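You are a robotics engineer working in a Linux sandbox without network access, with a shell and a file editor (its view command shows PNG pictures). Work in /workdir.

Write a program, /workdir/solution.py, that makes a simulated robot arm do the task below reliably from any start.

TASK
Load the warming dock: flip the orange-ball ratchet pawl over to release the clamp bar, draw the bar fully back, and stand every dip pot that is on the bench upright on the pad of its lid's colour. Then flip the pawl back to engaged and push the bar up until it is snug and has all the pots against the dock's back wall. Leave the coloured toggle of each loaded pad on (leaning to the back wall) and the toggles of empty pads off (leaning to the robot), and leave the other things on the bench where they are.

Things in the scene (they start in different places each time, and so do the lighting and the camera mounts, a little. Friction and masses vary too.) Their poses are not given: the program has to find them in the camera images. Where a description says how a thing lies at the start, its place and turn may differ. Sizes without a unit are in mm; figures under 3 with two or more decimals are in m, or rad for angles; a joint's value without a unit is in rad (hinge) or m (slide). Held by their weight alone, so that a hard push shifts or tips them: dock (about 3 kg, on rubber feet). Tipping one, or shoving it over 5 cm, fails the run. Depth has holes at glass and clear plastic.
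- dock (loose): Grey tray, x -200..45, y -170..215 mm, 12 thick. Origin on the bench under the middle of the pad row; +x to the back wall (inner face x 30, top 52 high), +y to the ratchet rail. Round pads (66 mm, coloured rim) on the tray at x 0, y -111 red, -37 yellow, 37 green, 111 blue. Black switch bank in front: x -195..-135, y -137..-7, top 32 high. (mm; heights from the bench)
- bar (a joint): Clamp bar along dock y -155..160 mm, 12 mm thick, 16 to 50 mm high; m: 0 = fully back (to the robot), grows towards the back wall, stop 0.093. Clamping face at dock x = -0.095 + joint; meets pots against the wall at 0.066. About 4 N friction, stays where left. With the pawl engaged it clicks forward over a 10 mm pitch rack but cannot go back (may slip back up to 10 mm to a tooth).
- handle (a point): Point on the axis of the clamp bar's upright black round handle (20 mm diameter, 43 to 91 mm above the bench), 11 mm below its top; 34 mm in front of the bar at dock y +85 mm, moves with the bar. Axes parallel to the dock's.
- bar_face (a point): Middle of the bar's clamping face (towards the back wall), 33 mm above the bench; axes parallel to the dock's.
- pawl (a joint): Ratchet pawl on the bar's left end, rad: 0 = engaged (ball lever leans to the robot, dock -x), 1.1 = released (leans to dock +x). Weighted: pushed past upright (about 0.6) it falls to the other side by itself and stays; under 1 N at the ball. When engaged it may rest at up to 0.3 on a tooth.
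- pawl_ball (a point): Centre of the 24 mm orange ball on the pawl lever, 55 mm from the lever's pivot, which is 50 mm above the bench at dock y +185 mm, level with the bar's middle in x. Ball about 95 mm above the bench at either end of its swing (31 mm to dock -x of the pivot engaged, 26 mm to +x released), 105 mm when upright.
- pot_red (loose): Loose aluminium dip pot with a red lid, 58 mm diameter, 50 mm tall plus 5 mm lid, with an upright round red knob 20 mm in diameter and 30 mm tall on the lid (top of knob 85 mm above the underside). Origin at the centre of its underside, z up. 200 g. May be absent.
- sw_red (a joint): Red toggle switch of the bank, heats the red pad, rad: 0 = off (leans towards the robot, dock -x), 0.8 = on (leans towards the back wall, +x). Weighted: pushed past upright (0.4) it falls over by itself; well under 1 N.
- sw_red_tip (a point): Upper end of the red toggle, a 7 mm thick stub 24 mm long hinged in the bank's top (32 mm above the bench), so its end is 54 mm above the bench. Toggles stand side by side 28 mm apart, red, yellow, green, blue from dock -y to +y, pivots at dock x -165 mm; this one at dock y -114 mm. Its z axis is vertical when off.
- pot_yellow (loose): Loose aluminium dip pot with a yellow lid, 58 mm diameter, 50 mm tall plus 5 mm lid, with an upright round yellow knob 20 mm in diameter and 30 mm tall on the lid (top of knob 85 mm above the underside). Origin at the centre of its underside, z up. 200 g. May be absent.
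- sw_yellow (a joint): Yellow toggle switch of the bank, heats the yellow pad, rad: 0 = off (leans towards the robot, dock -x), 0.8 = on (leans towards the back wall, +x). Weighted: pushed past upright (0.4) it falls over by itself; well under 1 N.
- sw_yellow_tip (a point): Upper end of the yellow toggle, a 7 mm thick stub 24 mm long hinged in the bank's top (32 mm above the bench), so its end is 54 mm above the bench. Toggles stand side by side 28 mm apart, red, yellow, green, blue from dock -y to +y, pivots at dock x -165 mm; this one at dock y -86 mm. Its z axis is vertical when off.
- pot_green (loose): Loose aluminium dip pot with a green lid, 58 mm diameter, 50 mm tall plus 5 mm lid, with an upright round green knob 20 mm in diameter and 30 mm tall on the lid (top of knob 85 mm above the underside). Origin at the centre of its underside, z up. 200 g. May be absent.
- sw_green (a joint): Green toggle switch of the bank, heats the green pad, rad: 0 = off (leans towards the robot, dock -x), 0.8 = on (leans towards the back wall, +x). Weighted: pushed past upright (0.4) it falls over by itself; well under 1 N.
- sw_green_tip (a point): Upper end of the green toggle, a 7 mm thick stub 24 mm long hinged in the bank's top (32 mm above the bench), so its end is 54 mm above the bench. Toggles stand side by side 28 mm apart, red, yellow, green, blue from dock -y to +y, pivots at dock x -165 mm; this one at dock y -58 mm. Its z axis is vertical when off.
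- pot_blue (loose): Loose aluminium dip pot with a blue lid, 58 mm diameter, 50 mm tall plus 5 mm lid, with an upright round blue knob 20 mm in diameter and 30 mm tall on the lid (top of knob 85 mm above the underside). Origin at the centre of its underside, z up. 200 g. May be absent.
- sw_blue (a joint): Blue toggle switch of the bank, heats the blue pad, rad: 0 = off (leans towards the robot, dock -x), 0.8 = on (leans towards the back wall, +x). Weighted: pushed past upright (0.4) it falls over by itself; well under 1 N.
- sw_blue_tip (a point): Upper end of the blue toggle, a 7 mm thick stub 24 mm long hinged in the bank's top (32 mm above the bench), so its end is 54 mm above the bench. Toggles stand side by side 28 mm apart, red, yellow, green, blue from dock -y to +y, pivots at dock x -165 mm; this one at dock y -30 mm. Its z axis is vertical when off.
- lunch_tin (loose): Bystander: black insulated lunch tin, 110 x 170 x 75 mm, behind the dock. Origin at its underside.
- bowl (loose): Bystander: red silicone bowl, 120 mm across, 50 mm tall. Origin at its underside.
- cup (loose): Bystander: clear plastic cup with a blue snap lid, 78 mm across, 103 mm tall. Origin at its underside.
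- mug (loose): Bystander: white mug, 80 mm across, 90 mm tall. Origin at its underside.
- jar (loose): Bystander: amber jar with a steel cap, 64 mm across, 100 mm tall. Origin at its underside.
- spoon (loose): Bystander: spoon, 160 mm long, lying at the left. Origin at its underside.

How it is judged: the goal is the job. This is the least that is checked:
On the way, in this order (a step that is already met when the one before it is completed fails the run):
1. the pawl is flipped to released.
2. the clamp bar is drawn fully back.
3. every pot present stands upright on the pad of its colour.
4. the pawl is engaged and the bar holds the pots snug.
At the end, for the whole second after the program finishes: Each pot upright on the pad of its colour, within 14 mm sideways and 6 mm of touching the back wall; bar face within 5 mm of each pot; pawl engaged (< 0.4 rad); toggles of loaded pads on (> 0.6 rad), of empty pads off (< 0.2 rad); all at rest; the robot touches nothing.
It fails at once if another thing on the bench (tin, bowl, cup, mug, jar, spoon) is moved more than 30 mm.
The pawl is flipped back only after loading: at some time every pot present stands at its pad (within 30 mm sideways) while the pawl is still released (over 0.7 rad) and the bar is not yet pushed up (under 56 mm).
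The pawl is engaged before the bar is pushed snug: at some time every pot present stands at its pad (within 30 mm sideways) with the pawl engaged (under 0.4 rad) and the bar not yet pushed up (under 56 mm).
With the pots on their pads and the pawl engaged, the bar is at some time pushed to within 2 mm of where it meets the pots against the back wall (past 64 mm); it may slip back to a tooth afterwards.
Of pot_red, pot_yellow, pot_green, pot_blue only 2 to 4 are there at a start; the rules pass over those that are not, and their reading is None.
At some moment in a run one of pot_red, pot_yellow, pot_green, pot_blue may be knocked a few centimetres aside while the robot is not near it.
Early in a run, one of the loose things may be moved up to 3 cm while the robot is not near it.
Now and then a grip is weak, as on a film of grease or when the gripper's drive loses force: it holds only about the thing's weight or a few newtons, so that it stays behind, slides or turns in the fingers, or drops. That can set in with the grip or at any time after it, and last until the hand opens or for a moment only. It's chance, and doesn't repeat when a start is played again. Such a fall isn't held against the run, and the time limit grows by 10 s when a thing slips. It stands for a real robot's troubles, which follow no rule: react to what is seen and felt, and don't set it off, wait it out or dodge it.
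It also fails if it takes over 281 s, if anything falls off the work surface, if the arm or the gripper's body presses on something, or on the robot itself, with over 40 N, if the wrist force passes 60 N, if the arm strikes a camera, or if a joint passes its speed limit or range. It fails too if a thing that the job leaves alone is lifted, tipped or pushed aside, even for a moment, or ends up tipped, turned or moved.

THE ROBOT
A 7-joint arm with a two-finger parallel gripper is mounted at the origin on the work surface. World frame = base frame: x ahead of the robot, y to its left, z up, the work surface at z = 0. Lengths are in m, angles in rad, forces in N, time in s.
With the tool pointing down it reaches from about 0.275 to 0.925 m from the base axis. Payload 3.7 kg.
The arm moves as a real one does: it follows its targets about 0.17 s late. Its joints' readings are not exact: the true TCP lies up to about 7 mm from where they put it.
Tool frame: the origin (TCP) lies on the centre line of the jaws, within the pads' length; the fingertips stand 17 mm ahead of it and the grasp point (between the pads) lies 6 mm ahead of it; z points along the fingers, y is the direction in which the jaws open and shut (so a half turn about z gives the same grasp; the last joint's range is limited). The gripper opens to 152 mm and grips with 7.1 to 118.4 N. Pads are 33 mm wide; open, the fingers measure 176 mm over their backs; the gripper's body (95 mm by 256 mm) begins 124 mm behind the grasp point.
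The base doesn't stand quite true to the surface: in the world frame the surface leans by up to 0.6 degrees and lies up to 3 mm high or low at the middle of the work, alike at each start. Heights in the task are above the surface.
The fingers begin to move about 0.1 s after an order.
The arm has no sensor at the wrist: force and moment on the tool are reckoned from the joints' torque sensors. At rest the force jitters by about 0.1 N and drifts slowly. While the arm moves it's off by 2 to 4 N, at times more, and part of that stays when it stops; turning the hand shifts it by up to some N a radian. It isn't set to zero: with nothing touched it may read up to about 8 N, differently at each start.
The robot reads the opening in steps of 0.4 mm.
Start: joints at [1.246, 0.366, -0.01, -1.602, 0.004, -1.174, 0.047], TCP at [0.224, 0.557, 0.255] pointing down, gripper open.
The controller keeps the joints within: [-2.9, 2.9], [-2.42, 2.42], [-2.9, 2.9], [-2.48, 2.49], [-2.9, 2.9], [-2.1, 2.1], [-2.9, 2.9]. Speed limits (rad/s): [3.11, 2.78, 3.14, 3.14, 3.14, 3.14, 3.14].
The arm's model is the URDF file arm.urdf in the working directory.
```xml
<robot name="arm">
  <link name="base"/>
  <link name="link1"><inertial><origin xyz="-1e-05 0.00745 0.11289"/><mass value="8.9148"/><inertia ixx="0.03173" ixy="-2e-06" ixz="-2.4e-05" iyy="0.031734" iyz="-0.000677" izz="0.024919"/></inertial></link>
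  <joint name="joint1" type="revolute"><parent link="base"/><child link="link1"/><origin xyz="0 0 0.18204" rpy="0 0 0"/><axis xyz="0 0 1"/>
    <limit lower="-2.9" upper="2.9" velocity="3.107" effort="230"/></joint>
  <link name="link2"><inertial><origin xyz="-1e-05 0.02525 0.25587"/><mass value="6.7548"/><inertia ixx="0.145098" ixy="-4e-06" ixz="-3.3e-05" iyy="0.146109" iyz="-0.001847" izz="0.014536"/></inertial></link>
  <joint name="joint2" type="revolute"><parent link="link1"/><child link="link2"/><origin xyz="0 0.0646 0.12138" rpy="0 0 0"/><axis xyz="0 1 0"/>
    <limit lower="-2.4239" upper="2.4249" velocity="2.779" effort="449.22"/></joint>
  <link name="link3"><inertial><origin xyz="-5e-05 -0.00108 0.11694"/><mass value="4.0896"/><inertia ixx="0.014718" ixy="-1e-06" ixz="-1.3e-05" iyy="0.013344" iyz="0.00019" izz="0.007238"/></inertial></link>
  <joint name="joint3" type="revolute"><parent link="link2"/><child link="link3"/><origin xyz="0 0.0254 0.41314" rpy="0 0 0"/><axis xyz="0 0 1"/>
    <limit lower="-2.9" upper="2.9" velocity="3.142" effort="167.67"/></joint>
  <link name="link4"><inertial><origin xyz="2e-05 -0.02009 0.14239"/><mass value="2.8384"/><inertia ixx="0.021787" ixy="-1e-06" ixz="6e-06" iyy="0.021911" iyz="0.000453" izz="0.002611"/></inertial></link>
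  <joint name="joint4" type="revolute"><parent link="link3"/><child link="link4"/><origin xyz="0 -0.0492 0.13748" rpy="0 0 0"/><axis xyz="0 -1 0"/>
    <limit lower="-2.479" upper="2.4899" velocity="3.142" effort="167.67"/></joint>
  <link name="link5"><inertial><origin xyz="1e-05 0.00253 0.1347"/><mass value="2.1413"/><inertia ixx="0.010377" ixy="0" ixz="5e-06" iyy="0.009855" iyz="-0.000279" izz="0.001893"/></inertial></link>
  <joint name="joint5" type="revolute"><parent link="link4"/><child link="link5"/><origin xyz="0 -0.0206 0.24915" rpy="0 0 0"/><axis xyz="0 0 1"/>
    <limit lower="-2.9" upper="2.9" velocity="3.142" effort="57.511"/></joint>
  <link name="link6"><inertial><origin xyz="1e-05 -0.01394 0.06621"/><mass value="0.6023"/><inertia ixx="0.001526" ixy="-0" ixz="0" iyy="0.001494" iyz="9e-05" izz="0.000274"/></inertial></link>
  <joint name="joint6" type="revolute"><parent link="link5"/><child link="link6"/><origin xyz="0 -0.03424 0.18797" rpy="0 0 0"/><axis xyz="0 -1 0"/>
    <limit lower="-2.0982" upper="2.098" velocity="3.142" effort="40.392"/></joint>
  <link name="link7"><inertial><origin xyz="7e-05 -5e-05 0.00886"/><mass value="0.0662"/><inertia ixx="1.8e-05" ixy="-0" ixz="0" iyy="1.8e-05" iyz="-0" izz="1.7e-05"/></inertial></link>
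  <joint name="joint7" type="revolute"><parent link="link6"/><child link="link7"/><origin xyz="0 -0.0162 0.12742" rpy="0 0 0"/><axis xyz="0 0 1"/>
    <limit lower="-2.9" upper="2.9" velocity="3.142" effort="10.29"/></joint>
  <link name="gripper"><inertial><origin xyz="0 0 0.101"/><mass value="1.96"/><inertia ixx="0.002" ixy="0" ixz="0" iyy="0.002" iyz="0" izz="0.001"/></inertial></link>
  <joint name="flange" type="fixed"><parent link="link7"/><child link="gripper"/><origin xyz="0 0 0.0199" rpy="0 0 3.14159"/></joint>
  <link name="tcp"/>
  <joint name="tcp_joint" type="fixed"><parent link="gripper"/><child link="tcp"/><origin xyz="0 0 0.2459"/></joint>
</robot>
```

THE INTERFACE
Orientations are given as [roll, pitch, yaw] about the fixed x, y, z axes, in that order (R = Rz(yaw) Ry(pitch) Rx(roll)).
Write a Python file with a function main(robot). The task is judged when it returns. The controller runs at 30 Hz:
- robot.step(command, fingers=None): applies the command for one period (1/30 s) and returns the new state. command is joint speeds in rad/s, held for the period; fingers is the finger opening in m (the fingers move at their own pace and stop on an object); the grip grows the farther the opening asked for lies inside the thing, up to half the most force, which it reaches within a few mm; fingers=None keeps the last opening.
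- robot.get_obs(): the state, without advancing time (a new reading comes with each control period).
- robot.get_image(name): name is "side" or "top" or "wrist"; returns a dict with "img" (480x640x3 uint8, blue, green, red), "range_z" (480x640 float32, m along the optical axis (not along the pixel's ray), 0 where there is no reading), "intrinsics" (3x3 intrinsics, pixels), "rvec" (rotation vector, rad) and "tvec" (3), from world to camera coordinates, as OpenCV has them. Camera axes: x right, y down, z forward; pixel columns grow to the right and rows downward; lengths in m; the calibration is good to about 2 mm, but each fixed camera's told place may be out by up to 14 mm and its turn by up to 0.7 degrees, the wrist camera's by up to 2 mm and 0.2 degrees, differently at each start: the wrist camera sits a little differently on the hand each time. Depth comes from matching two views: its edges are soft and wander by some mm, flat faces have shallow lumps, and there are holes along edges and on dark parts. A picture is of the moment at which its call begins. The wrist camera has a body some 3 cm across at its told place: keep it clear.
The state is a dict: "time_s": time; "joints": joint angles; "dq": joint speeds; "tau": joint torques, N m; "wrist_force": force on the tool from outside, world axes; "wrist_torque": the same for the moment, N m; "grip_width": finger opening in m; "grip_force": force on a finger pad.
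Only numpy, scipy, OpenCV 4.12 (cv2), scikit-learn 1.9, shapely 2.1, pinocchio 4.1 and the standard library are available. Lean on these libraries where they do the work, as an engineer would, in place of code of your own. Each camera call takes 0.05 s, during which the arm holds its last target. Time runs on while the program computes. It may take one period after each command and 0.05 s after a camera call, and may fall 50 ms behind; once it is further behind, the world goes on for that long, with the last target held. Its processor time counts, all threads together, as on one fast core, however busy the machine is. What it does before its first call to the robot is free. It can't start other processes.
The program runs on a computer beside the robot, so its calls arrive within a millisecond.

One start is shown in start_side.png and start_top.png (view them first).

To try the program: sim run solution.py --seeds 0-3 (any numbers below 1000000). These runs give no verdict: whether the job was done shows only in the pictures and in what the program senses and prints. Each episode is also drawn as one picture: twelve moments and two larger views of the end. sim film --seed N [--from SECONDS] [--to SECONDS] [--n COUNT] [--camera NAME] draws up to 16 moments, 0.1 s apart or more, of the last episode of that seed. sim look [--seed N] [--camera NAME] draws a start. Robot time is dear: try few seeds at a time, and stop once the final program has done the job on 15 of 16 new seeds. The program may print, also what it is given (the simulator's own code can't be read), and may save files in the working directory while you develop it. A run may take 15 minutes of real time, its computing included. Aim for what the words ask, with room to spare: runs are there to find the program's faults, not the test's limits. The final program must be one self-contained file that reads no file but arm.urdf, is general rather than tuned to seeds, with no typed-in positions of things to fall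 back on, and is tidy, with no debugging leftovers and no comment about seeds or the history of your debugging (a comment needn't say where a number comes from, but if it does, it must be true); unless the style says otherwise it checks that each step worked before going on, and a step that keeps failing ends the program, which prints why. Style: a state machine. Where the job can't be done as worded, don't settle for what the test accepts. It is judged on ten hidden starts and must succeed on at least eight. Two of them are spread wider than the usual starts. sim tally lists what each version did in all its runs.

View /workdir/start_side.png

View /workdir/start_top.png

```bash
cd /workdir; ls -la; sim --help; sim run --help; sim look --help; sim film --help; cat arm.urdf | head -60; nproc; which python python3; python3 -c "import cv2,pinocchio;print(1)"
```

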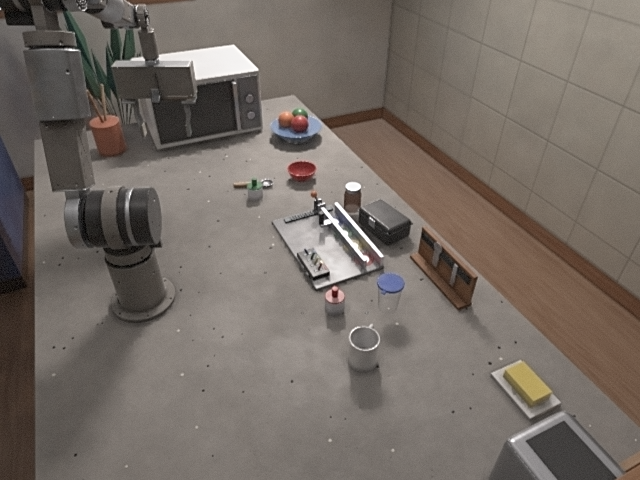

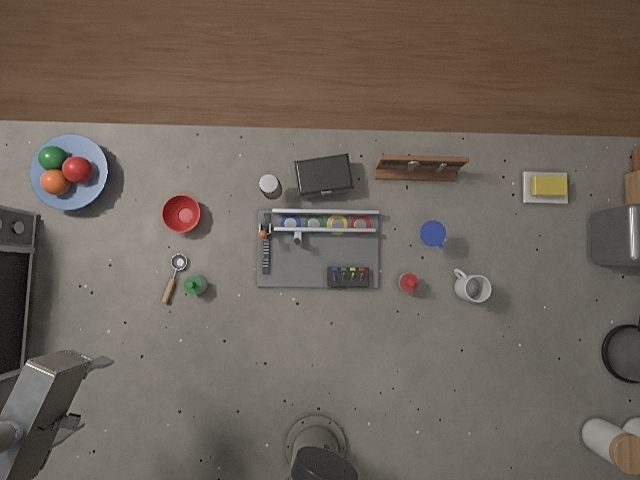

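```text
total 812
drwxr-xr-x  3 agent agent   4096 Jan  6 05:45 .
drwxr-xr-x 23 root  root    4096 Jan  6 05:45 ..
-rw-r--r--  1 agent agent   3485 Jan  1  1970 arm.urdf
drwxr-xr-x  2 agent agent   4096 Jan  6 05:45 pics
-rw-r--r--  1 agent agent 429519 Jan  1  1970 start_side.png
-rw-r--r--  1 agent agent 384260 Jan  1  1970 start_top.png
usage: sim [-h] {run,look,film,tally} ...

positional arguments:
  {run,look,film,tally}

options:
  -h, --help            show this help message and exit
usage: sim run [-h] [--seeds SEEDS] [--film] program

positional arguments:
  program

options:
  -h, --help     show this help message and exit
  --seeds SEEDS
  --film
usage: sim look [-h] [--seed SEED] [--camera CAMERA]

options:
  -h, --help       show this help message and exit
  --seed SEED
  --camera CAMERA
usage: sim film [-h] [--seed SEED] [--from START] [--to STOP] [--n N]
                [--camera CAMERA]

options:
  -h, --help       show this help message and exit
  --seed SEED
  --from START
  --to STOP
  --n N
  --camera CAMERA
<robot name="arm">
  <link name="base"/>
  <link name="link1"><inertial><origin xyz="-1e-05 0.00745 0.11289"/><mass value="8.9148"/><inertia ixx="0.03173" ixy="-2e-06" ixz="-2.4e-05" iyy="0.031734" iyz="-0.000677" izz="0.024919"/></inertial></link>
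  <joint name="joint1" type="revolute"><parent link="base"/><child link="link1"/><origin xyz="0 0 0.18204" rpy="0 0 0"/><axis xyz="0 0 1"/>
    <limit lower="-2.9" upper="2.9" velocity="3.107" effort="230"/></joint>
  <link name="link2"><inertial><origin xyz="-1e-05 0.02525 0.25587"/><mass value="6.7548"/><inertia ixx="0.145098" ixy="-4e-06" ixz="-3.3e-05" iyy="0.146109" iyz="-0.001847" izz="0.014536"/></inertial></link>
  <joint name="joint2" type="revolute"><parent link="link1"/><child link="link2"/><origin xyz="0 0.0646 0.12138" rpy="0 0 0"/><axis xyz="0 1 0"/>
    <limit lower="-2.4239" upper="2.4249" velocity="2.779" effort="449.22"/></joint>
  <link name="link3"><inertial><origin xyz="-5e-05 -0.00108 0.11694"/><mass value="4.0896"/><inertia ixx="0.014718" ixy="-1e-06" ixz="-1.3e-05" iyy="0.013344" iyz="0.00019" izz="0.007238"/></inertial></link>
  <joint name="joint3" type="revolute"><parent link="link2"/><child link="link3"/><origin xyz="0 0.0254 0.41314" rpy="0 0 0"/><axis xyz="0 0 1"/>
    <limit lower="-2.9" upper="2.9" velocity="3.142" effort="167.67"/></joint>
  <link name="link4"><inertial><origin xyz="2e-05 -0.02009 0.14239"/><mass value="2.8384"/><inertia ixx="0.021787" ixy="-1e-06" ixz="6e-06" iyy="0.021911" iyz="0.000453" izz="0.002611"/></inertial></link>
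  <joint name="joint4" type="revolute"><parent link="link3"/><child link="link4"/><origin xyz="0 -0.0492 0.13748" rpy="0 0 0"/><axis xyz="0 -1 0"/>
    <limit lower="-2.479" upper="2.4899" velocity="3.142" effort="167.67"/></joint>
  <link name="link5"><inertial><origin xyz="1e-05 0.00253 0.1347"/><mass value="2.1413"/><inertia ixx="0.010377" ixy="0" ixz="5e-06" iyy="0.009855" iyz="-0.000279" izz="0.001893"/></inertial></link>
  <joint name="joint5" type="revolute"><parent link="link4"/><child link="link5"/><origin xyz="0 -0.0206 0.24915" rpy="0 0 0"/><axis xyz="0 0 1"/>
    <limit lower="-2.9" upper="2.9" velocity="3.142" effort="57.511"/></joint>
  <link name="link6"><inertial><origin xyz="1e-05 -0.01394 0.06621"/><mass value="0.6023"/><inertia ixx="0.001526" ixy="-0" ixz="0" iyy="0.001494" iyz="9e-05" izz="0.000274"/></inertial></link>
  <joint name="joint6" type="revolute"><parent link="link5"/><child link="link6"/><origin xyz="0 -0.03424 0.18797" rpy="0 0 0"/><axis xyz="0 -1 0"/>
    <limit lower="-2.0982" upper="2.098" velocity="3.142" effort="40.392"/></joint>
  <link name="link7"><inertial><origin xyz="7e-05 -5e-05 0.00886"/><mass value="0.0662"/><inertia ixx="1.8e-05" ixy="-0" ixz="0" iyy="1.8e-05" iyz="-0" izz="1.7e-05"/></inertial></link>
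  <joint name="joint7" type="revolute"><parent link="link6"/><child link="link7"/><origin xyz="0 -0.0162 0.12742" rpy="0 0 0"/><axis xyz="0 0 1"/>
    <limit lower="-2.9" upper="2.9" velocity="3.142" effort="10.29"/></joint>
  <link name="gripper"><inertial><origin xyz="0 0 0.101"/><mass value="1.96"/><inertia ixx="0.002" ixy="0" ixz="0" iyy="0.002" iyz="0" izz="0.001"/></inertial></link>
  <joint name="flange" type="fixed"><parent link="link7"/><child link="gripper"/><origin xyz="0 0 0.0199" rpy="0 0 3.14159"/></joint>
  <link name="tcp"/>
  <joint name="tcp_joint" type="fixed"><parent link="gripper"/><child link="tcp"/><origin xyz="0 0 0.2459"/></joint>
</robot>4
/bin/python
/bin/python3
1
```

```bash
cd /workdir; for s in 0 1 2 3 4 5 6 7; do sim look --seed $s --camera top; done; sim look --seed 0 --camera wrist; ls pics; sim tally
```

```text
picture: /workdir/pics/look_1.png
picture: /workdir/pics/look_2.png
picture: /workdir/pics/look_3.png
picture: /workdir/pics/look_4.png
picture: /workdir/pics/look_5.png
picture: /workdir/pics/look_6.png
picture: /workdir/pics/look_7.png
picture: /workdir/pics/look_8.png
picture: /workdir/pics/look_9.png
look_1.png
look_2.png
look_3.png
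look_4.png
look_5.png
look_6.png
look_7.png
look_8.png
look_9.png
no runs yet
```

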